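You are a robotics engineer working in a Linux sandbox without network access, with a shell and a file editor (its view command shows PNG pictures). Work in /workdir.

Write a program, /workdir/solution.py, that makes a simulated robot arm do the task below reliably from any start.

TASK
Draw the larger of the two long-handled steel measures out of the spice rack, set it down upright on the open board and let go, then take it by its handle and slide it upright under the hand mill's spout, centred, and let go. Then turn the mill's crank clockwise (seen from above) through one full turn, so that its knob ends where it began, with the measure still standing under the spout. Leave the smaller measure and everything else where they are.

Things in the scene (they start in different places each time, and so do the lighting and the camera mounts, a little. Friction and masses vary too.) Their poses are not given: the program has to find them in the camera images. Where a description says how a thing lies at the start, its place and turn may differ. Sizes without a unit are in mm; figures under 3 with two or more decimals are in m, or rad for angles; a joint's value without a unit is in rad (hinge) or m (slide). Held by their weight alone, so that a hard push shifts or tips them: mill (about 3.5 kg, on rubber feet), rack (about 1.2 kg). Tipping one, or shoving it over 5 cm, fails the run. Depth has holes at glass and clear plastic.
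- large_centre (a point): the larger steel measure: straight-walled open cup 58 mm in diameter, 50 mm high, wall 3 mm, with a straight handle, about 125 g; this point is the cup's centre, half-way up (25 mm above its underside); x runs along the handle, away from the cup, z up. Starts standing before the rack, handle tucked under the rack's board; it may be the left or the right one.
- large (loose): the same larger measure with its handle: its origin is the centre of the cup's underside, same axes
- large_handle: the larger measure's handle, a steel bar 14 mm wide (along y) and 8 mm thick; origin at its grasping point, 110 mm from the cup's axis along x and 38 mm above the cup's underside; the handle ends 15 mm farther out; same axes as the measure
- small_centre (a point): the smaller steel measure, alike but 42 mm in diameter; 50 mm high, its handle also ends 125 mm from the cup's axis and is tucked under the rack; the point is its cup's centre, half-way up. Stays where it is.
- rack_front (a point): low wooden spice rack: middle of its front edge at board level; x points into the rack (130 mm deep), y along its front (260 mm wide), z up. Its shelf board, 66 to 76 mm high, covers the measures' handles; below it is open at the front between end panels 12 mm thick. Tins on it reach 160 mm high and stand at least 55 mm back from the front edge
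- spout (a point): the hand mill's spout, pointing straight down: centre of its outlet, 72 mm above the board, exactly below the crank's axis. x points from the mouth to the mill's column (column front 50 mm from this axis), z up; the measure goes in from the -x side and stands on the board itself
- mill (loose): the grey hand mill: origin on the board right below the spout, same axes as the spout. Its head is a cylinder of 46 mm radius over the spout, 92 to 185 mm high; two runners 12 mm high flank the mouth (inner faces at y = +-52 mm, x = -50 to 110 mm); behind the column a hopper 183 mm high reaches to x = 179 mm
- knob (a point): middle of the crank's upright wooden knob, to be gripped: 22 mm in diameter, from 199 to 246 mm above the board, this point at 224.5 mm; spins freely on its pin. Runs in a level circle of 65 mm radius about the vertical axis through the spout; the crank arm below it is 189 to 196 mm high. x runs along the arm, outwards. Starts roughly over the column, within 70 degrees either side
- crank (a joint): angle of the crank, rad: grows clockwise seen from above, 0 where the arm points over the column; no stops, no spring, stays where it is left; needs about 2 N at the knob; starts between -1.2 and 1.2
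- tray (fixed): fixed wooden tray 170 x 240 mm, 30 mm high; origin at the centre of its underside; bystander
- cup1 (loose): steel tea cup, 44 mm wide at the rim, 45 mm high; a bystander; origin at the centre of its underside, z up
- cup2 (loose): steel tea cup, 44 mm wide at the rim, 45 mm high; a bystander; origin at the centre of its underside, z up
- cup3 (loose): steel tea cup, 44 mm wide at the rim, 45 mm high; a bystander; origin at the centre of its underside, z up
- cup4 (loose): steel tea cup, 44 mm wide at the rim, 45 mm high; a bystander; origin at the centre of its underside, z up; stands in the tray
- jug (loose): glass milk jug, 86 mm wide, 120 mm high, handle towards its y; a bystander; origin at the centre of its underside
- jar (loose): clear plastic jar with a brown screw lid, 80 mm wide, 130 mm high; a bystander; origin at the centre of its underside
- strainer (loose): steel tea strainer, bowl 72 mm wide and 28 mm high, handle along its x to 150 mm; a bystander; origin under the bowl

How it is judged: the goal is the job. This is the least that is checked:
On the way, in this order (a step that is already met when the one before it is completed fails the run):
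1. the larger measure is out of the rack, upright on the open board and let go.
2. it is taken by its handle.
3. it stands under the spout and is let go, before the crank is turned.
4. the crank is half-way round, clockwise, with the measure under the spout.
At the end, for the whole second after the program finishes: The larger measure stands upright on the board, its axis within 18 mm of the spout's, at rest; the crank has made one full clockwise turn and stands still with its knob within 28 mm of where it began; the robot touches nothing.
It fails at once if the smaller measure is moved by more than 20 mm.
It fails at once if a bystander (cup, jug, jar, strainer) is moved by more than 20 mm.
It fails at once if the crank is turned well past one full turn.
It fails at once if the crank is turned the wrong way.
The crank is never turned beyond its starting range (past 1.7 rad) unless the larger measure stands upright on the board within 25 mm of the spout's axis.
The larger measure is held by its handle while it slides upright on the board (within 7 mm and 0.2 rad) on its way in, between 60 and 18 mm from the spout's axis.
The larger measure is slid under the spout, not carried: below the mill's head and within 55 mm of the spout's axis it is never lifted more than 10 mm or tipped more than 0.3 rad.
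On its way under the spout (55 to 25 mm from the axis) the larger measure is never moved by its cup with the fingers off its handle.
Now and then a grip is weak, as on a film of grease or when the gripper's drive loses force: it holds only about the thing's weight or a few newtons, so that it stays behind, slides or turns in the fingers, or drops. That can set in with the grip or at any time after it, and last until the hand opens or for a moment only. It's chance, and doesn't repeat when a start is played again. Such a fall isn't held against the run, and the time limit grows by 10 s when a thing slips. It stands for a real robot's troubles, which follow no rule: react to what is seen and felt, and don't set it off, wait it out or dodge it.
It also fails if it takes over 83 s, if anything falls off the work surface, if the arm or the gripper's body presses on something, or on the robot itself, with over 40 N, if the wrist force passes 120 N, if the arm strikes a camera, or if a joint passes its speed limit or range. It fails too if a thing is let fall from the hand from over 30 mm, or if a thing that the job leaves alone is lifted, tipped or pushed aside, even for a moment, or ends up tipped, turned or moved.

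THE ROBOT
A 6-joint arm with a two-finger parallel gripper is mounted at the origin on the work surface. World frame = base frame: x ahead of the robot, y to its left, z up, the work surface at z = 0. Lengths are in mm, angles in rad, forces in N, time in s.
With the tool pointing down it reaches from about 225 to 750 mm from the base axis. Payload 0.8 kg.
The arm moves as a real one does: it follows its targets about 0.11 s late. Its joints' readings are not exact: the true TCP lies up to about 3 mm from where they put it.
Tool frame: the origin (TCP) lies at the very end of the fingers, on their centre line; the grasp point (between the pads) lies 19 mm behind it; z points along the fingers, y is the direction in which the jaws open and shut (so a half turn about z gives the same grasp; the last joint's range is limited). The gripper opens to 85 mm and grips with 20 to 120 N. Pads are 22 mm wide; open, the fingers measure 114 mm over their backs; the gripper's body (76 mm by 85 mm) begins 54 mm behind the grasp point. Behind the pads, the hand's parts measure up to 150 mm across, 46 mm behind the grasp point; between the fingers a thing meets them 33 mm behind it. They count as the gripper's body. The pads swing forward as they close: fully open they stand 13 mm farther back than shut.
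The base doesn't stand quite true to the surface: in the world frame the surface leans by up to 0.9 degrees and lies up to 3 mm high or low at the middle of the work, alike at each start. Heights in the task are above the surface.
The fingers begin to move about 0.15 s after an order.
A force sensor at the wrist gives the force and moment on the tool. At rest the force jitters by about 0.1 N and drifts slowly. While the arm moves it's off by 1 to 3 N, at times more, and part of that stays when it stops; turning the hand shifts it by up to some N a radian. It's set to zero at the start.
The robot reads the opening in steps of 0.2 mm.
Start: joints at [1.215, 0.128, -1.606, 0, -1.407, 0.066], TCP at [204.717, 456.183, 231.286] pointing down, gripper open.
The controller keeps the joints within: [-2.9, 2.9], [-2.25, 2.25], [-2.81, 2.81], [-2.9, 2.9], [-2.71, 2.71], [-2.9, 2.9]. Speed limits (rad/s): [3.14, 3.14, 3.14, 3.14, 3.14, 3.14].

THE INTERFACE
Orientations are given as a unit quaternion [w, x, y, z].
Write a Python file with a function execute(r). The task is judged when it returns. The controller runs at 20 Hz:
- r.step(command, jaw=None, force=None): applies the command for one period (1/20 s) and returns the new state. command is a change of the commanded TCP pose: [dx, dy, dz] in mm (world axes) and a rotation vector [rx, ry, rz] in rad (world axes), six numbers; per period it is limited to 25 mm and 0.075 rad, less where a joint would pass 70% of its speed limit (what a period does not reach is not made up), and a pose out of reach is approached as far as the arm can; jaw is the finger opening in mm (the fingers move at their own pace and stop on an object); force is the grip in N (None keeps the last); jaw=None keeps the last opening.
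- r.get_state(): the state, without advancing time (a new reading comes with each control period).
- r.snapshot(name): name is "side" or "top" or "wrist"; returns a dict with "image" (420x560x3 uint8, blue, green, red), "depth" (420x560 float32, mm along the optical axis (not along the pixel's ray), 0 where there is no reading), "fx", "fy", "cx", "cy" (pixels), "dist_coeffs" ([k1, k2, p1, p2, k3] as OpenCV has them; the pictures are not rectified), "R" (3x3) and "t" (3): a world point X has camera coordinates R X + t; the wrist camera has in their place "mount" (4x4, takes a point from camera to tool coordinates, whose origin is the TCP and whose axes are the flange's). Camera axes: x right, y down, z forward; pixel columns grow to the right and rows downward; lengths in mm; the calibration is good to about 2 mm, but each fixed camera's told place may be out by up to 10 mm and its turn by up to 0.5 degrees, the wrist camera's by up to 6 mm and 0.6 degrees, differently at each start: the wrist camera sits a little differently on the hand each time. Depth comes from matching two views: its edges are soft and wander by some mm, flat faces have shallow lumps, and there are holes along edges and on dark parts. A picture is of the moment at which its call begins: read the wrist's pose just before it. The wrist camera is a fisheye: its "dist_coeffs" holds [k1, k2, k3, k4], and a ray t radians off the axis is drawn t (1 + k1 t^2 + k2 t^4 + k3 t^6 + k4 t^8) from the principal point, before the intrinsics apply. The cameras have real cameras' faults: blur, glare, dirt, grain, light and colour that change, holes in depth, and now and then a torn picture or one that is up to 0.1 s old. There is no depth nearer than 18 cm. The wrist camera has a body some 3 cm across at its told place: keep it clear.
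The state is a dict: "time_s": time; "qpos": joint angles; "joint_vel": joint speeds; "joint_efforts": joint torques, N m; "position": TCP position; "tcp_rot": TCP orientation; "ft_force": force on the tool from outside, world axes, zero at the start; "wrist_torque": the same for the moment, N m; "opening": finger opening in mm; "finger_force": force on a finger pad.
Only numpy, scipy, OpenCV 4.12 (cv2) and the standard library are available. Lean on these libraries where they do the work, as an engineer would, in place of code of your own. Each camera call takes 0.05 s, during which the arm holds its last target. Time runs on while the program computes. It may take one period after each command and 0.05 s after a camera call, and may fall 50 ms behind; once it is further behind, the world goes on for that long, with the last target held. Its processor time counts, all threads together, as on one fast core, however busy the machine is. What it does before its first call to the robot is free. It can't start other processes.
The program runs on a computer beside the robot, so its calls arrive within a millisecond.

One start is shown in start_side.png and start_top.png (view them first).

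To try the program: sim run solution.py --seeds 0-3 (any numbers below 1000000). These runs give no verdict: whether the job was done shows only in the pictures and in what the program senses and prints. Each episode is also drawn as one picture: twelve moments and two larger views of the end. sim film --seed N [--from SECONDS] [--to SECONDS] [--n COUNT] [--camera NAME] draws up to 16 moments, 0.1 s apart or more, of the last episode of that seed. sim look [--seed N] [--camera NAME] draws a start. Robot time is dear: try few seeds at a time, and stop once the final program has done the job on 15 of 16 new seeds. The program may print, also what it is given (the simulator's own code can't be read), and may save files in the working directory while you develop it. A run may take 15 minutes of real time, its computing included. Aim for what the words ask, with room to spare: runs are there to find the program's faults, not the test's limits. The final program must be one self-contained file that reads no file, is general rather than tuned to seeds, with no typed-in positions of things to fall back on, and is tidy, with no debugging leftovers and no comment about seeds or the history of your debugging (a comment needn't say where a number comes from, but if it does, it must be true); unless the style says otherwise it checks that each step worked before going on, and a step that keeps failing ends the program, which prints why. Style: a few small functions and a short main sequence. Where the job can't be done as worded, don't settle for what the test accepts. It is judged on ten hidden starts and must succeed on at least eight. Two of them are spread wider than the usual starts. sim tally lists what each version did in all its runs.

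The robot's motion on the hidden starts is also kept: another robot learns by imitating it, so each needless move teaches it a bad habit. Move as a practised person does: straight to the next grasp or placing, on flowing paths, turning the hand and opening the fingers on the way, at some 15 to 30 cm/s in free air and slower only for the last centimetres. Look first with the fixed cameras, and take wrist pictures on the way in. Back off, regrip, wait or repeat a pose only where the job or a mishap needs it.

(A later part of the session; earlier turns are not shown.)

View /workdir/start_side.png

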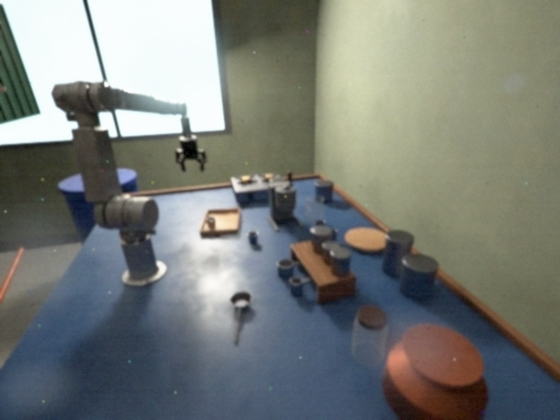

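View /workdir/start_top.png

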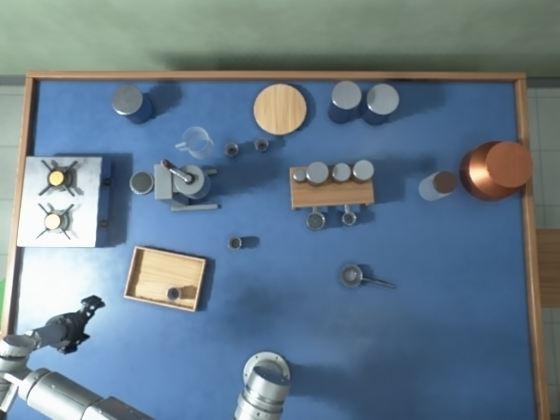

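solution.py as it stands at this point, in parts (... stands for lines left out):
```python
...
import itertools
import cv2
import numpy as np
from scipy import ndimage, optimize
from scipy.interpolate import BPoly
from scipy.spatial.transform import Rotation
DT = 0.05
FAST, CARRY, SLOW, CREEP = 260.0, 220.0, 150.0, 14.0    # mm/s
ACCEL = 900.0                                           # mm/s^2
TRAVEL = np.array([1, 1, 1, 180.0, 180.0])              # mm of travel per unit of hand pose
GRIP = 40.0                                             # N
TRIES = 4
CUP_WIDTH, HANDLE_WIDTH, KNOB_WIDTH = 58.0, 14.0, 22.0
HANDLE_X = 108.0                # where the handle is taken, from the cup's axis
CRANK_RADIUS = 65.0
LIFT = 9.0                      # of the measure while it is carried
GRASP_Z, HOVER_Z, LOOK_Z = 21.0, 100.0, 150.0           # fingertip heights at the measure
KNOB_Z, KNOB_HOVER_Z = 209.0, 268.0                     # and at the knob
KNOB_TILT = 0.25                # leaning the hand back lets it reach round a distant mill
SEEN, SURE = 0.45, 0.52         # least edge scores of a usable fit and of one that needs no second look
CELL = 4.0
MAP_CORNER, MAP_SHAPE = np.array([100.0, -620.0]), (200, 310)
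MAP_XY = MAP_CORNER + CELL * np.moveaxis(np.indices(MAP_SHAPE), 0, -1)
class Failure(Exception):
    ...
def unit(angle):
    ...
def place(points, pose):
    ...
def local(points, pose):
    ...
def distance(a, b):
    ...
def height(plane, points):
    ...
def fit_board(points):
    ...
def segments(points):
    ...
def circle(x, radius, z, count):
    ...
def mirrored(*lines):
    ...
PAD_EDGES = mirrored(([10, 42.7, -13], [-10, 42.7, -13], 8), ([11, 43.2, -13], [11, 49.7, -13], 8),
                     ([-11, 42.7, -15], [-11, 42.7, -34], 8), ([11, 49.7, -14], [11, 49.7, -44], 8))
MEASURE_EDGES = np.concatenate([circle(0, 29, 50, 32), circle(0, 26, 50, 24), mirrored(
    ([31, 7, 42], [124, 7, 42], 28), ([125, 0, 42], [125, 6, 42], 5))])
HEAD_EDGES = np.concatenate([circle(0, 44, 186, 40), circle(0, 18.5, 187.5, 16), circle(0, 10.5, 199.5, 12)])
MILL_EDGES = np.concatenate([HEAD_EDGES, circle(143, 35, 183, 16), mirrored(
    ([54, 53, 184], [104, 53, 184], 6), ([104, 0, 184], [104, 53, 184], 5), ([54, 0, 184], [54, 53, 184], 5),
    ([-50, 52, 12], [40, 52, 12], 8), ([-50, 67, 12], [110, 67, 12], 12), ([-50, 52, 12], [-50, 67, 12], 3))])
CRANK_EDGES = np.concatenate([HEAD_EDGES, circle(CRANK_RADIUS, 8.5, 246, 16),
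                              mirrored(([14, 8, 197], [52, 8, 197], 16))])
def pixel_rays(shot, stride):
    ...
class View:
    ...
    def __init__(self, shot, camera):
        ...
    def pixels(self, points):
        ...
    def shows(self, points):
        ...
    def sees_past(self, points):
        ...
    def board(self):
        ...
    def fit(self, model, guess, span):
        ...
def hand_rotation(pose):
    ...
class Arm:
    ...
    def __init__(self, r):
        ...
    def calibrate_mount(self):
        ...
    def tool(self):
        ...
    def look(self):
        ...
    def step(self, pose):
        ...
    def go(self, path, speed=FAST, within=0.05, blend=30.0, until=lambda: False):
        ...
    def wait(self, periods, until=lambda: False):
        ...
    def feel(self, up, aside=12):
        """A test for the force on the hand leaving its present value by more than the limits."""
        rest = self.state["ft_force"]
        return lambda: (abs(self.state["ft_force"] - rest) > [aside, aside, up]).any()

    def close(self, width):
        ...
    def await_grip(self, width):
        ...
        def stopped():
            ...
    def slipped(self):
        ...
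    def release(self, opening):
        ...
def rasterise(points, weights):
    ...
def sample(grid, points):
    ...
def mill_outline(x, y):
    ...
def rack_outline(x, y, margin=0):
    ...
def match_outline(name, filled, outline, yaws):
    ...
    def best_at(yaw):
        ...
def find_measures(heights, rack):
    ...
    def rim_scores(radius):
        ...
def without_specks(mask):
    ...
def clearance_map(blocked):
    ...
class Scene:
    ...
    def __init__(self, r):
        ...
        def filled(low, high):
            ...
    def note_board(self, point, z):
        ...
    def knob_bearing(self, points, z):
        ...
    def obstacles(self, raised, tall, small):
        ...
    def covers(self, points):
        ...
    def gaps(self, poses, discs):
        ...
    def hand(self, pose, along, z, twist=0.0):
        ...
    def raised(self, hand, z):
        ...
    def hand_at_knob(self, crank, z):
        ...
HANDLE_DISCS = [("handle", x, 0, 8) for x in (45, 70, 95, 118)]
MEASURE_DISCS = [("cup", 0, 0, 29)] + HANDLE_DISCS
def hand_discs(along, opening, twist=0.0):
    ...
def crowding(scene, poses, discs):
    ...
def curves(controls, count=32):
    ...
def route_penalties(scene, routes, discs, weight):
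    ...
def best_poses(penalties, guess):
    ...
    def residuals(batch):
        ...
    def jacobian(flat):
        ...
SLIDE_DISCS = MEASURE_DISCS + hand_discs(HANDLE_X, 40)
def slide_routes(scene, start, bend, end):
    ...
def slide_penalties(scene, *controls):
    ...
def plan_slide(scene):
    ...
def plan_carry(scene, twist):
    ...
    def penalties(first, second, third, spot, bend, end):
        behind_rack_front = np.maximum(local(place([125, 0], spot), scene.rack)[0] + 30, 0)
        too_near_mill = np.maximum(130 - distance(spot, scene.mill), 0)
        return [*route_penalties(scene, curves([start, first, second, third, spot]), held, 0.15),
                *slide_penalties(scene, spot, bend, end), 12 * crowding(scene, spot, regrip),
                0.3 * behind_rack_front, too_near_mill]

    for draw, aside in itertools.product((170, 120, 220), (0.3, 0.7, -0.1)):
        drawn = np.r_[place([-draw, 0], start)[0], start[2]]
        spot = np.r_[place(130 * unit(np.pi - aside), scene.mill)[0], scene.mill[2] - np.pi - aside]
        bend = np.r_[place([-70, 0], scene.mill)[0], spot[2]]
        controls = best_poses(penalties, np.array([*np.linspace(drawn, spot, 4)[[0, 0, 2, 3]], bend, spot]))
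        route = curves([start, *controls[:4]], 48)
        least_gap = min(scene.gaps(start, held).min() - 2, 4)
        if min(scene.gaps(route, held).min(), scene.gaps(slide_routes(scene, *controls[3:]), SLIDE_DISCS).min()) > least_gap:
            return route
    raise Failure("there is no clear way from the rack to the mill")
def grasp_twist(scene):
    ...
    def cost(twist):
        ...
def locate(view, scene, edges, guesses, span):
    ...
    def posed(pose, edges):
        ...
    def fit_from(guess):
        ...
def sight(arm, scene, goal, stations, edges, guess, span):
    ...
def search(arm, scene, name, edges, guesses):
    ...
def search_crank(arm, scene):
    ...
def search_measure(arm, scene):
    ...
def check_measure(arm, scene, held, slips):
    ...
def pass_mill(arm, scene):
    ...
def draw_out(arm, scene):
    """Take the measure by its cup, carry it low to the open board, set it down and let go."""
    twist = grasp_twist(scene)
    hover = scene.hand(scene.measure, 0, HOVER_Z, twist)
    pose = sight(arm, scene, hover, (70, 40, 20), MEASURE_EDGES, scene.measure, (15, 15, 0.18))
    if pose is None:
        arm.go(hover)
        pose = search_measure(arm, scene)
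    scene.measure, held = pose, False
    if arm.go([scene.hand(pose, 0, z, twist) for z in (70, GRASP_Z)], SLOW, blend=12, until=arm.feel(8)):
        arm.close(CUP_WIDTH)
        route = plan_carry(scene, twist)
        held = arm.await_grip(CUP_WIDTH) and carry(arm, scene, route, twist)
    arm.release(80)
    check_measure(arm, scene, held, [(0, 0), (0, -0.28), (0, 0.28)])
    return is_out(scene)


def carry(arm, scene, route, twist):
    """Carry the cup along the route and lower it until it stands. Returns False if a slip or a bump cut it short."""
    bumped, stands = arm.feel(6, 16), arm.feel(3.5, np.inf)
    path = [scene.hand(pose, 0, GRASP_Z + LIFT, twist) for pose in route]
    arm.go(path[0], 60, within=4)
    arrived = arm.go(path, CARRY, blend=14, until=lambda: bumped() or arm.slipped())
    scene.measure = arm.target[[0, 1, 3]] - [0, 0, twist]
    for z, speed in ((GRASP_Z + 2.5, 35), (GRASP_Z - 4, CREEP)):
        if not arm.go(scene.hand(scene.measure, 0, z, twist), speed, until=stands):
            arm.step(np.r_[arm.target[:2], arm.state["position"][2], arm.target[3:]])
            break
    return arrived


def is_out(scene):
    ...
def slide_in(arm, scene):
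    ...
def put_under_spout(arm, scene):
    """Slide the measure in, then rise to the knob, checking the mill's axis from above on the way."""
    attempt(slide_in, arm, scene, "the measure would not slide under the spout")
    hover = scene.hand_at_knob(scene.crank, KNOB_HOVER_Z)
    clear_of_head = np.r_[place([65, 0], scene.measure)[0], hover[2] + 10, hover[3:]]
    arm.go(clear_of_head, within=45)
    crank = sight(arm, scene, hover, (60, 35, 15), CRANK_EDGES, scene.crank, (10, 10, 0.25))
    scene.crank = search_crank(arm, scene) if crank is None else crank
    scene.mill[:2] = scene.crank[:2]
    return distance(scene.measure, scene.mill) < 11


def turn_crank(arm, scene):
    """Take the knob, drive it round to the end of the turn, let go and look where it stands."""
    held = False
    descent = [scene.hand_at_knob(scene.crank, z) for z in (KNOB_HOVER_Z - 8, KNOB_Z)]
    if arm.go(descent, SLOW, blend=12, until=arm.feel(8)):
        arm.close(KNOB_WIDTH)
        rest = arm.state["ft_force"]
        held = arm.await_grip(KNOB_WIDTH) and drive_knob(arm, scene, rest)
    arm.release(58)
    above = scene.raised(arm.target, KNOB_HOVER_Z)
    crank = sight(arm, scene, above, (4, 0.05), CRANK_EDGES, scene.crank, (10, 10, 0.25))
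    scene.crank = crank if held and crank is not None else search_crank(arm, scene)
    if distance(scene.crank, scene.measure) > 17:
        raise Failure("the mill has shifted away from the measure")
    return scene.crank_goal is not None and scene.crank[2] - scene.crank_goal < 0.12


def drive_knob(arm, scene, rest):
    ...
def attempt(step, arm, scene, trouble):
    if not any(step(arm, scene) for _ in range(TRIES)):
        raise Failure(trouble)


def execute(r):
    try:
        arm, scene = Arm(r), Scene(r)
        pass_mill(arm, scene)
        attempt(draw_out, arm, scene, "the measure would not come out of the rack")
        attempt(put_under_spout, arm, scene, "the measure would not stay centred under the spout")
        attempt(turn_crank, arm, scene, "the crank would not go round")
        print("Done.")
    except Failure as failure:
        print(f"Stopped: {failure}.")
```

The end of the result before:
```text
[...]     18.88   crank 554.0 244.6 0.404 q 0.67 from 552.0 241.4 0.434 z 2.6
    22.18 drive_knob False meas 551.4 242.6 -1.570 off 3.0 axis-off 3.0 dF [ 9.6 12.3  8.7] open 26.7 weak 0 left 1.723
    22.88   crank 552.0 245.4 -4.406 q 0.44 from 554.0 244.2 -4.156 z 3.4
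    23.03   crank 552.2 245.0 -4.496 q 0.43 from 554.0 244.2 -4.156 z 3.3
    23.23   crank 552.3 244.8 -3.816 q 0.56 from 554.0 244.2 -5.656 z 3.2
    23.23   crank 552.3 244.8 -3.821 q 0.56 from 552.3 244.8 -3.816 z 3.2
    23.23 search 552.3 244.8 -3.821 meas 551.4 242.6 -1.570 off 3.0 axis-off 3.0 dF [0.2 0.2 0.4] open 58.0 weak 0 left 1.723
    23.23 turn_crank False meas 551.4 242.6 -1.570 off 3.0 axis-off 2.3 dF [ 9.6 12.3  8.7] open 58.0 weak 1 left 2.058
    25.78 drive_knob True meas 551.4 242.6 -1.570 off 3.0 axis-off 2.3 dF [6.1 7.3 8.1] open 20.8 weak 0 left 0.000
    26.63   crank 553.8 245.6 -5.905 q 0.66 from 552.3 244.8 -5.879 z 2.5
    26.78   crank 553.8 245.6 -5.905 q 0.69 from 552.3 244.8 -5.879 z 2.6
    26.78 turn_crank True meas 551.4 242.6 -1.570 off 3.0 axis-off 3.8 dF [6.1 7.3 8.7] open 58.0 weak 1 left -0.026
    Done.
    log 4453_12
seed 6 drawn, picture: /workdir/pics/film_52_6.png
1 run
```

```bash
cd /workdir; python3 - <<'E'
s=open('solution.py').read()
def rep(a,b):
    global s
    assert a in s,a
    s=s.replace(a,b)
rep('''        """A test for the force on the hand leaving its present value by more than the limits."""
        rest = self.state["ft_force"]
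        return lambda: (abs(self.state["ft_force"] - rest) > [aside, aside, up]).any()
''','''        """A test for the hand being pushed up or aside by more than so many newtons from now on."""
        rest = self.state["ft_force"]

        def pushed():
            change = self.state["ft_force"] - rest
            return change[2] > up or np.linalg.norm(change[:2]) > aside

        return pushed
''')
rep("arm.feel(6, 16), arm.feel(3.5, np.inf)","arm.feel(6, 18), arm.feel(3, np.inf)")
rep('''        least_gap = min(scene.gaps(start, held).min() - 2, 4)
        if min(scene.gaps(route, held).min(), scene.gaps(slide_routes(scene, *controls[3:]), SLIDE_DISCS).min()) > least_gap:
            return route
''','''        carry_is_clear = (scene.gaps(route, held) > np.minimum(scene.gaps(start, held) - 3, 3)).all()
        if carry_is_clear and scene.gaps(slide_routes(scene, *controls[3:]), SLIDE_DISCS).min() > 3:
            return route
''')
rep("(70, 40, 20)","(55, 30, 14)")
rep('''    scene.crank = crank if held and crank is not None else search_crank(arm, scene)
''','''    scene.crank = crank if held and crank is not None else search_crank(arm, scene)
''')
rep('''        print("Done.")
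''','''        print(f"Done: measure {distance(scene.measure, scene.crank):.1f} mm from the spout's axis, "
              f"knob {CRANK_RADIUS * abs(scene.crank[2] - scene.crank_goal):.1f} mm from where it began.")
''')
rep('''    if not any(step(arm, scene) for _ in range(TRIES)):
        raise Failure(trouble)
''','''    """Repeat a step until its own check says that it has worked."""
    for _ in range(TRIES):
        if step(arm, scene):
            return
        print(f"At {arm.state['time_s']:.1f} s: {trouble}.")
    raise Failure(f"{trouble} after {TRIES} tries")
''')
rep("the measure would not slide under the spout","the measure is not under the spout")
rep("the measure would not come out of the rack","the measure is not standing free on the open board")
rep("the measure would not stay centred under the spout","the measure is off the mill's axis")
rep("the crank would not go round","the crank has not gone all the way round")
open('solution.py','w').write(s)
E
sed -n '/the scene$/,$p' solution.py; awk 'length>120' solution.py; wc -l solution.py; sim tally; OMP_NUM_THREADS=1 python3 off.py | grep -c True
```

```text
# ---------------------------------------------------------------- the scene

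def rasterise(points, weights):
    cells = np.round((points[:, :2] - MAP_CORNER) / CELL).astype(int)
    sums = np.bincount(np.ravel_multi_index(cells.T, MAP_SHAPE, mode="clip"), weights, np.prod(MAP_SHAPE))
    return cv2.GaussianBlur(sums.reshape(MAP_SHAPE).astype(np.float32), (0, 0), 0.7)


def sample(grid, points):
    return ndimage.map_coordinates(grid, np.moveaxis((points - MAP_CORNER) / CELL, -1, 0), order=1, mode="nearest")


def mill_outline(x, y):
    return (np.hypot(x, y) < 46) | ((x > 40) & (x < 105) & (abs(y) < 52)) | (np.hypot(x - 143, y) < 36)


def rack_outline(x, y, margin=0):
    return (abs(x - 65) < 65 + margin) & (abs(y) < 130 + margin)


def match_outline(name, filled, outline, yaws):
    """The pose in which an outline covers filled cells and is surrounded by empty ones."""
    patch = CELL * np.moveaxis(np.mgrid[-50:51, -50:51], 0, -1)

    def best_at(yaw):
        inside = outline(*local(patch, np.array([0, 0, yaw]))).astype(np.float32)
        template = (2 * inside - cv2.dilate(inside, np.ones((9, 9)))) / inside.sum()
        scores = cv2.filter2D(filled, -1, template, borderType=cv2.BORDER_CONSTANT)
        return scores.max(), *MAP_XY.reshape(-1, 2)[scores.argmax()], yaw

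    rough = max(map(best_at, yaws))[3]
    score, *pose = max(map(best_at, rough + np.linspace(-0.12, 0.12, 9)))
    if score < 0.45:
        raise Failure(f"the {name} is not to be seen")
    return np.array(pose)


def find_measures(heights, rack):
    """Poses of the large and the small measure: the best pair of rims in front of the rack."""
    spots = place(np.mgrid[-90:-25:2, -110:111:2].reshape(2, -1).T, rack)
    ring, low = unit(np.linspace(0, 2 * np.pi, 24, endpoint=False)).T, np.clip(heights, 0, 25)

    def rim_scores(radius):
        return sum(weight * sample(low, spots[:, None] + (radius + offset) * ring).mean(1)
                   for offset, weight in ((0, 1), (-14, -0.5), (14, -0.5)))

    large = spots[rim_scores(27.5).argmax()]
    small = spots[np.where(distance(spots, large) > 55, rim_scores(19.5), -np.inf).argmax()]
    return np.r_[large, rack[2]], np.r_[small, rack[2]]


def without_specks(mask):
    labels = ndimage.label(mask)[0]
    return mask & (np.bincount(labels.ravel())[labels] > 25)


def clearance_map(blocked):
    signed = ndimage.distance_transform_edt(~blocked) - ndimage.distance_transform_edt(blocked)
    return ndimage.gaussian_filter(CELL * (signed - np.sign(signed) / 2), 1)


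class Scene:
    """What is known of the board and the things on it, first from the top camera."""

    def __init__(self, r):
        shots = [r.snapshot("top") for _ in range(4)]
        rays = pixel_rays(shots[0], 1)
        points = np.concatenate([(rays * shot["depth"].reshape(-1, 1))[shot["depth"].ravel() > 0] for shot in shots])
        points = (points - shots[0]["t"]) @ np.array(shots[0]["R"])
        points = points[((points[:, :2] > MAP_CORNER) & (points[:, :2] < MAP_XY[-1, -1])).all(1)]
        self.board = fit_board(points[::20])
        self.board_facts = [[250, 0, 0, 250 * self.board[0]], [0, 250, 0, 250 * self.board[1]]]
        z = points[:, 2] - height(self.board, points)
        counts = rasterise(points, None)
        heights = rasterise(points, z) / (counts + 1e-3)

        def filled(low, high):
            return np.minimum(rasterise(points, (z > low) & (z < high)) / np.median(counts), 1)

        self.mill = match_outline("mill", filled(168, 260), mill_outline, np.arange(-1.6, 4.7, 0.2))
        self.rack = match_outline("rack", filled(62, 175), rack_outline, np.arange(-1.4, 1.5, 0.2))
        self.measure, small = find_measures(heights, self.rack)
        self.crank = np.r_[self.mill[:2], self.mill[2] + self.knob_bearing(points, z)]
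        self.crank_goal = None
        self.map_error = np.zeros(2)
        unseen = ndimage.binary_opening(counts < 0.3, iterations=2)     # glass, mostly
        raised = ndimage.binary_propagation(heights > 9, mask=ndimage.gaussian_filter(heights, 1) > 4.5)
        self.clearance = self.obstacles(raised | unseen, (filled(90, 400) > 0.3) | unseen, small)

    def note_board(self, point, z):
        """Refit the board to the slope seen from the top and all heights seen from the wrist."""
        self.board_facts.append([*point[:2], 1, z])
        facts = np.array(self.board_facts)
        self.board = np.linalg.lstsq(facts[:, :3], facts[:, 3], rcond=None)[0]

    def knob_bearing(self, points, z):
        """The knob's direction in the mill's frame."""
        x, y = local(points, self.mill)
        weights = np.clip(z - 195, 0, 50) ** 2 * (abs(np.hypot(x, y) - CRANK_RADIUS) < 25)
        return np.arctan2(weights @ y, weights @ x)

    def obstacles(self, raised, tall, small):
        """Clearance maps for the cup and fingers, for the handle (it fits under the shelf) and for the hand."""
        x, y = local(MAP_XY, self.measure)
        raised = raised & (np.hypot(x, y) > 52) & ~((x > 0) & (x < 125) & (abs(y) < 35))
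        x, y = local(MAP_XY, self.mill)
        raised &= (abs(x) > 72) | (abs(y) > 68)
        mill = (x > -50) & (x < 110) & (abs(y) < 68) & ((abs(y) > 52) | (x > 50))
        x, y = local(MAP_XY, self.rack)
        rack = rack_outline(x, y)
        raised = without_specks(raised & ~rack_outline(x, y, 22)) | mill | rack & (abs(y) > 118)
        x, y = local(MAP_XY, small)
        raised |= (np.hypot(x, y) < 23) | (x > 0) & (x < 125) & (abs(y) < 10)
        return {"cup": clearance_map(raised | rack), "handle": clearance_map(raised), "hand": clearance_map(tall)}

    def covers(self, points):
        """Which points lie under the shelf or the mill's head."""
        return (points[:, 2] < 66) & (rack_outline(*local(points, self.rack)) | (distance(points, self.mill) < 40))

    def gaps(self, poses, discs):
        """Free room around each disc (map, x, y, radius) that moves with the measure, at each of its poses."""
        centres = place([disc[1:3] for disc in discs], poses) + self.map_error
        return np.concatenate([sample(self.clearance[name], centres[..., [index], :]) - radius
                               for index, (name, _, _, radius) in enumerate(discs)], -1)

    def hand(self, pose, along, z, twist=0.0):
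        """The upright hand's pose at a distance along the measure's handle and a height above the board."""
        xy = place([along, 0], pose)[0]
        return np.r_[xy, height(self.board, xy) + z, pose[2] + twist, 0]

    def raised(self, hand, z):
        """The hand's pose moved straight up or down to a height above the board."""
        return np.r_[hand[:2], height(self.board, hand) + z, hand[3:]]

    def hand_at_knob(self, crank, z):
        yaw = np.arctan2(self.mill[1], self.mill[0]) - 2.4      # camera and lean towards the robot
        xy = place([CRANK_RADIUS, 0], crank)[0] - 225 * self.board[:2] - 19 * np.sin(KNOB_TILT) * unit(yaw)
        return np.r_[xy, height(self.board, xy) + z, yaw, KNOB_TILT]


# ---------------------------------------------------------------- planning the measure's route

HANDLE_DISCS = [("handle", x, 0, 8) for x in (45, 70, 95, 118)]
MEASURE_DISCS = [("cup", 0, 0, 29)] + HANDLE_DISCS


def hand_discs(along, opening, twist=0.0):
    """Discs that cover the fingers, the linkage and the camera of a hand on the measure."""
    finger = opening / 2 + 5
    parts = [("cup", 0, finger, 12), ("cup", 0, -finger, 12), ("hand", 0, 55, 20), ("hand", 0, -55, 20),
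             ("hand", 0, 0, 42), ("hand", 69, 0, 15)]
    return [(name, *place([x, y], [along, 0, twist])[0], radius) for name, x, y, radius in parts]


def crowding(scene, poses, discs):
    """A penalty for each disc that grows steeply as it nears an obstacle."""
    return np.exp(-scene.gaps(poses, discs) / 20)


def curves(controls, count=32):
    """Bezier curves of poses, from a list of control poses that may each be a batch."""
    controls = np.array(np.broadcast_arrays(*controls))
    return np.moveaxis(BPoly(controls[:, None], [0, 1])(np.linspace(0, 1, count)), 0, -2)


def route_penalties(scene, routes, discs, weight):
    """Penalties on the travel of cup and handle (times the weight) and on nearness to obstacles."""
    travel = np.diff(place([[0, 0], [HANDLE_X, 0]], routes), axis=-3)
    stretch = np.sqrt(np.linalg.norm(travel, axis=-1).mean(-1, keepdims=True) + 3)
    return [weight * travel, 3.5 * stretch * crowding(scene, routes[..., 1:, :], discs)]


def best_poses(penalties, guess):
    """The poses, near the guess, with the least sum of squared penalties(*poses), which takes batches."""
    scale = np.resize([1, 1, 0.01], guess.shape)

    def residuals(batch):
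        terms = penalties(*np.moveaxis(batch.reshape(-1, *guess.shape) * scale, 1, 0))
        return np.hstack([term.reshape(len(batch), -1) for term in terms])

    def jacobian(flat):
        return (residuals(flat + np.eye(len(flat)) / 2) - residuals(flat - np.eye(len(flat)) / 2)).T

    start = (guess / scale).ravel()
    change = optimize.least_squares(lambda change: residuals(start + change[None])[0], np.zeros_like(start),
                                    lambda change: jacobian(start + change), x_scale=20, ftol=1e-3, max_nfev=30).x
    return (start + change).reshape(guess.shape) * scale


SLIDE_DISCS = MEASURE_DISCS + hand_discs(HANDLE_X, 40)


def slide_routes(scene, start, bend, end):
    """Routes that end under the spout; of `end` only the yaw counts."""
    return curves([start, bend, end * [0, 0, 1] + np.r_[scene.mill[:2], 0]], 20)


def slide_penalties(scene, *controls):
    routes = slide_routes(scene, *controls)
    past_wrist_range = np.maximum(-2.15 - routes[..., 2], 0)
    return route_penalties(scene, routes, SLIDE_DISCS, 0.3) + [100 * past_wrist_range]


def plan_slide(scene):
    start = scene.measure
    bend = np.r_[place([-distance(start, scene.mill) / 2, 0], scene.mill)[0], start[2]]
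    controls = best_poses(lambda *controls: slide_penalties(scene, start, *controls), np.array([bend, start]))
    return slide_routes(scene, start, *controls)


def plan_carry(scene, twist):
    """A route out of the rack to a roomy spot before the mill, from which the slide is clear too."""
    start, held = scene.measure, MEASURE_DISCS + hand_discs(0, CUP_WIDTH, twist)
    regrip = MEASURE_DISCS + [disc for along in (0, 55, HANDLE_X) for disc in hand_discs(along, 80)]

    def penalties(first, second, third, spot, bend, end):
        behind_rack_front = np.maximum(local(place([125, 0], spot), scene.rack)[0] + 30, 0)
        too_near_mill = np.maximum(130 - distance(spot, scene.mill), 0)
        return [*route_penalties(scene, curves([start, first, second, third, spot]), held, 0.15),
                *slide_penalties(scene, spot, bend, end), 12 * crowding(scene, spot, regrip),
                0.3 * behind_rack_front, too_near_mill]

    for draw, aside in itertools.product((170, 120, 220), (0.3, 0.7, -0.1)):
        drawn = np.r_[place([-draw, 0], start)[0], start[2]]
        spot = np.r_[place(130 * unit(np.pi - aside), scene.mill)[0], scene.mill[2] - np.pi - aside]
        bend = np.r_[place([-70, 0], scene.mill)[0], spot[2]]
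        controls = best_poses(penalties, np.array([*np.linspace(drawn, spot, 4)[[0, 0, 2, 3]], bend, spot]))
        route = curves([start, *controls[:4]], 48)
        carry_is_clear = (scene.gaps(route, held) > np.minimum(scene.gaps(start, held) - 3, 3)).all()
        if carry_is_clear and scene.gaps(slide_routes(scene, *controls[3:]), SLIDE_DISCS).min() > 3:
            return route
    raise Failure("there is no clear way from the rack to the mill")


def grasp_twist(scene):
    """The least turn of the hand about the cup that keeps it clear of tall things."""
    def cost(twist):
        upper_parts = [disc for disc in hand_discs(0, 80, twist) if disc[0] == "hand"]
        return abs(twist) + (crowding(scene, scene.measure, upper_parts) ** 2).sum()

    return min(np.linspace(-0.5, 0.5, 11), key=cost)


# ---------------------------------------------------------------- looking

def locate(view, scene, edges, guesses, span):
    """Fit a thing that stands on the board from each guess, and keep the fit with the most evidence.
    Returns its pose, its mean edge score and the board's height under it."""
    guesses = np.atleast_2d(guesses)
    board, seen = scene.board.copy(), view.board()
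    if seen is not None:
        board[2] += height(seen, guesses[0]) - height(board, guesses[0])

    def posed(pose, edges):
        foot = place(edges.reshape(-1, 3), pose).reshape(-1, 2, 2)
        return np.dstack([foot, height(board, foot)]) + edges[..., 2:] * np.r_[-board[:2], 1]

    def fit_from(guess):
        middles = posed(guess, edges).mean(1)
        shown = edges[view.shows(middles) & ~scene.covers(middles)]
        if len(shown) < 36:
            return guess, np.zeros(len(edges))
        pose, scores = view.fit(lambda pose: posed(pose, shown), guess, span)
        return pose, scores * ~view.sees_past(posed(pose, shown).mean(1))

    pose, scores = max(map(fit_from, guesses), key=lambda fit: (fit[1] - 0.35).sum())
    return pose, scores.mean(), height(board, pose)


def sight(arm, scene, goal, stations, edges, guess, span):
    """Head for the goal and locate a thing at each station (a distance from the goal) on the way.
    Returns its median pose, which a stale or torn picture does not spoil, or None."""
    found = []
    for station in stations:
        arm.go(goal, within=station)
        pose, score, level = locate(arm.look(), scene, edges, guess, span)
        if score > SEEN:
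            found.append([*pose, level])
    if not found:
        return None
    median = np.median(found, axis=0)
    scene.note_board(median[:2], median[3])
    return median[:3]


def search(arm, scene, name, edges, guesses):
    """Locate a thing that has strayed, from a standstill."""
    arm.wait(3)
    for _ in range(TRIES):
        view, span = arm.look(), (12, 12, 0.22)
        pose, score, _ = locate(view, scene, edges, locate(view, scene, edges, guesses, span)[0], span)
        if score > SEEN:
            return pose
    raise Failure(f"lost sight of the {name}")


def search_crank(arm, scene):
    return search(arm, scene, "crank", CRANK_EDGES, scene.crank + np.outer(np.linspace(-1.5, 1.5, 11), [0, 0, 1]))


def search_measure(arm, scene):
    offsets = itertools.product((-22, 0, 22, 44, 66), (-44, -22, 0, 22, 44), (-0.4, 0, 0.4))
    guesses = [np.r_[place([x, y], scene.measure)[0], scene.measure[2] + turn] for x, y, turn in offsets]
    return search(arm, scene, "measure", MEASURE_EDGES, guesses)


def check_measure(arm, scene, held, slips):
    """Find where the measure stands after letting go. If it was held throughout, one picture tries the
    slips that cannot be felt (distance stayed behind, turn); failing that, it is sought from above."""
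    if held:
        along, yaw = distance(arm.target, scene.measure), scene.measure[2]
        guesses = [np.r_[arm.target[:2] + (behind - along) * unit(yaw + turn), yaw + turn] for behind, turn in slips]
        pose, score, _ = locate(arm.look(), scene, MEASURE_EDGES, guesses, (12, 10, 0.15))
        if score > SURE:
            scene.measure = pose
            return
    arm.go(scene.raised(arm.target, LOOK_Z))
    scene.measure = search_measure(arm, scene)


# ---------------------------------------------------------------- the steps

def pass_mill(arm, scene):
    """Set off for the rack, locating the mill in passing."""
    bearing = np.arctan2(scene.mill[1], scene.mill[0])
    beside = np.r_[scene.mill[:2] - 215 * unit(bearing), 255, bearing + 0.1, 0]
    onwards = scene.hand(scene.measure, 0, HOVER_Z)
    rest = np.linalg.norm((onwards - beside) * TRAVEL)
    arm.go(beside, within=70)
    mill = sight(arm, scene, onwards, rest + np.array([20, -20, -60]), MILL_EDGES, scene.mill, (18, 18, 0.1))
    if mill is not None:
        scene.map_error = scene.mill[:2] - mill[:2]
        scene.measure[:2] -= scene.map_error
        scene.rack[:2] -= scene.map_error
        scene.mill, scene.crank[:2] = mill, mill[:2]


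def draw_out(arm, scene):
    """Take the measure by its cup, carry it low to the open board, set it down and let go."""
    twist = grasp_twist(scene)
    hover = scene.hand(scene.measure, 0, HOVER_Z, twist)
    pose = sight(arm, scene, hover, (55, 30, 14), MEASURE_EDGES, scene.measure, (15, 15, 0.18))
    if pose is None:
        arm.go(hover)
        pose = search_measure(arm, scene)
    scene.measure, held = pose, False
    if arm.go([scene.hand(pose, 0, z, twist) for z in (70, GRASP_Z)], SLOW, blend=12, until=arm.feel(8)):
        arm.close(CUP_WIDTH)
        route = plan_carry(scene, twist)
        held = arm.await_grip(CUP_WIDTH) and carry(arm, scene, route, twist)
    arm.release(80)
    check_measure(arm, scene, held, [(0, 0), (0, -0.28), (0, 0.28)])
    return is_out(scene)


def carry(arm, scene, route, twist):
    """Carry the cup along the route and lower it until it stands. Returns False if a slip or a bump cut it short."""
    bumped, stands = arm.feel(6, 18), arm.feel(3, np.inf)
    path = [scene.hand(pose, 0, GRASP_Z + LIFT, twist) for pose in route]
    arm.go(path[0], 60, within=4)
    arrived = arm.go(path, CARRY, blend=14, until=lambda: bumped() or arm.slipped())
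    scene.measure = arm.target[[0, 1, 3]] - [0, 0, twist]
    for z, speed in ((GRASP_Z + 2.5, 35), (GRASP_Z - 4, CREEP)):
        if not arm.go(scene.hand(scene.measure, 0, z, twist), speed, until=stands):
            arm.step(np.r_[arm.target[:2], arm.state["position"][2], arm.target[3:]])
            break
    return arrived


def is_out(scene):
    """Whether the measure stands on the open board, with room to take its handle and slide it in."""
    in_rack = rack_outline(*local(place([[0, 0], [125, 0]], scene.measure), scene.rack), 25).any()
    return (not in_rack and scene.gaps(scene.measure, hand_discs(HANDLE_X, 55)).min() > 4
            and scene.gaps(plan_slide(scene), SLIDE_DISCS).min() > 2)


def slide_in(arm, scene):
    """Take the measure by its handle, slide it under the spout and let go."""
    grasp = scene.hand(scene.measure, HANDLE_X, GRASP_Z)
    if arm.target[2] > grasp[2] + 40:           # above it: over the handle first, then down
        arm.go([np.r_[grasp[:2], z, grasp[3:]] for z in (arm.target[2], grasp[2] + 50)], within=10)
    elif distance(arm.target, scene.measure) < 55:      # astride the cup: back away along the handle
        arm.go([scene.hand(scene.measure, 0, GRASP_Z), grasp], blend=20, within=70)
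    arm.jaw, held = 45, False
    if arm.go(grasp, CARRY, until=arm.feel(8)):
        arm.close(HANDLE_WIDTH)
        path = [scene.hand(pose, HANDLE_X, GRASP_Z) for pose in plan_slide(scene)]
        if arm.await_grip(HANDLE_WIDTH):
            bumped = arm.feel(10, 10)
            held = arm.go(path, SLOW, blend=10, until=lambda: bumped() or arm.slipped())
            scene.measure = np.r_[arm.target[:2] - HANDLE_X * unit(arm.target[3]), arm.target[3]]
    arm.release(58)
    arm.go(scene.raised(arm.target, LOOK_Z), within=35)
    check_measure(arm, scene, held, [(behind, 0) for behind in (0, 22, 44, 66)])
    return distance(scene.measure, scene.mill) < 8


def put_under_spout(arm, scene):
    """Slide the measure in, then rise to the knob, checking the mill's axis from above on the way."""
    attempt(slide_in, arm, scene, "the measure is not under the spout")
    hover = scene.hand_at_knob(scene.crank, KNOB_HOVER_Z)
    clear_of_head = np.r_[place([65, 0], scene.measure)[0], hover[2] + 10, hover[3:]]
    arm.go(clear_of_head, within=45)
    crank = sight(arm, scene, hover, (60, 35, 15), CRANK_EDGES, scene.crank, (10, 10, 0.25))
    scene.crank = search_crank(arm, scene) if crank is None else crank
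    scene.mill[:2] = scene.crank[:2]
    return distance(scene.measure, scene.mill) < 11


def turn_crank(arm, scene):
    """Take the knob, drive it round to the end of the turn, let go and look where it stands."""
    held = False
    descent = [scene.hand_at_knob(scene.crank, z) for z in (KNOB_HOVER_Z - 8, KNOB_Z)]
    if arm.go(descent, SLOW, blend=12, until=arm.feel(8)):
        arm.close(KNOB_WIDTH)
        rest = arm.state["ft_force"]
        held = arm.await_grip(KNOB_WIDTH) and drive_knob(arm, scene, rest)
    arm.release(58)
    above = scene.raised(arm.target, KNOB_HOVER_Z)
    crank = sight(arm, scene, above, (4, 0.05), CRANK_EDGES, scene.crank, (10, 10, 0.25))
    scene.crank = crank if held and crank is not None else search_crank(arm, scene)
    if distance(scene.crank, scene.measure) > 17:
        raise Failure("the mill has shifted away from the measure")
    return scene.crank_goal is not None and scene.crank[2] - scene.crank_goal < 0.12


def drive_knob(arm, scene, rest):
    """Move the held knob clockwise along its circle, giving way to all forces but the one that turns it.
    Returns False if the knob slips or sticks."""
    if scene.crank_goal is None:
        scene.crank_goal = scene.crank[2] - 2 * np.pi
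    rate, outwards, upwards = 0.0, 0.0, 0.0
    while (left := scene.crank[2] - scene.crank_goal) > 1e-6:
        force = arm.state["ft_force"] - rest
        if arm.slipped() or np.linalg.norm(force) > 20:
            return False
        outwards += 0.06 * force[:2] @ unit(scene.crank[2] + 0.11 * rate)   # the arm is 0.11 s behind its target
        upwards += 0.03 * force[2]
        rate = min(rate + 6 * DT, 2.3, np.sqrt(8 * left))
        scene.crank[2] -= min(rate * DT, left)
        arm.step(scene.hand_at_knob(scene.crank, KNOB_Z + upwards) + np.r_[outwards * unit(scene.crank[2]), 0, 0, 0])
    return True


def attempt(step, arm, scene, trouble):
    """Repeat a step until its own check says that it has worked."""
    for _ in range(TRIES):
        if step(arm, scene):
            return
        print(f"At {arm.state['time_s']:.1f} s: {trouble}.")
    raise Failure(f"{trouble} after {TRIES} tries")


def execute(r):
    try:
        arm, scene = Arm(r), Scene(r)
        pass_mill(arm, scene)
        attempt(draw_out, arm, scene, "the measure is not standing free on the open board")
        attempt(put_under_spout, arm, scene, "the measure is off the mill's axis")
        attempt(turn_crank, arm, scene, "the crank has not gone all the way round")
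        print(f"Done: measure {distance(scene.measure, scene.crank):.1f} mm from the spout's axis, "
              f"knob {CRANK_RADIUS * abs(scene.crank[2] - scene.crank_goal):.1f} mm from where it began.")
    except Failure as failure:
        print(f"Stopped: {failure}.")
737 solution.py
version 1, cap.py: 16 runs, on seeds 0-15; peak wrist force 0 N, highest fall 0 mm, largest shift of a thing to be left alone 0 mm
version 2, fly.py: 3 runs, on seeds 7,12-13; peak wrist force 1 N, highest fall 0 mm, largest shift of a thing to be left alone 0 mm
version 3, cap.py: 20 runs, on seeds 16-35; peak wrist force 0 N, highest fall 0 mm, largest shift of a thing to be left alone 0 mm
version 4, dev.py: 5 runs, on seeds 0-1,10-11,13; peak wrist force 64 N, highest fall 0 mm, largest shift of a thing to be left alone 0 mm
version 5, dev.py: 4 runs, on seeds 1-4; peak wrist force 13 N, highest fall 0 mm, largest shift of a thing to be left alone 0 mm
version 6, devA.py: 1 runs, on seeds 5; peak wrist force 22 N, highest fall 4 mm, largest shift of a thing to be left alone 20 mm
version 7, devB.py: 1 runs, on seeds 6; peak wrist force 9 N, highest fall 3 mm, largest shift of a thing to be left alone 0 mm
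version 8, devA.py: 1 runs, on seeds 5; peak wrist force 8 N, highest fall 0 mm, largest shift of a thing to be left alone 0 mm
version 9, devB.py: 1 runs, on seeds 6; peak wrist force 26 N, highest fall 3 mm, largest shift of a thing to be left alone 0 mm
The program as it stands hasn't run.
36
```

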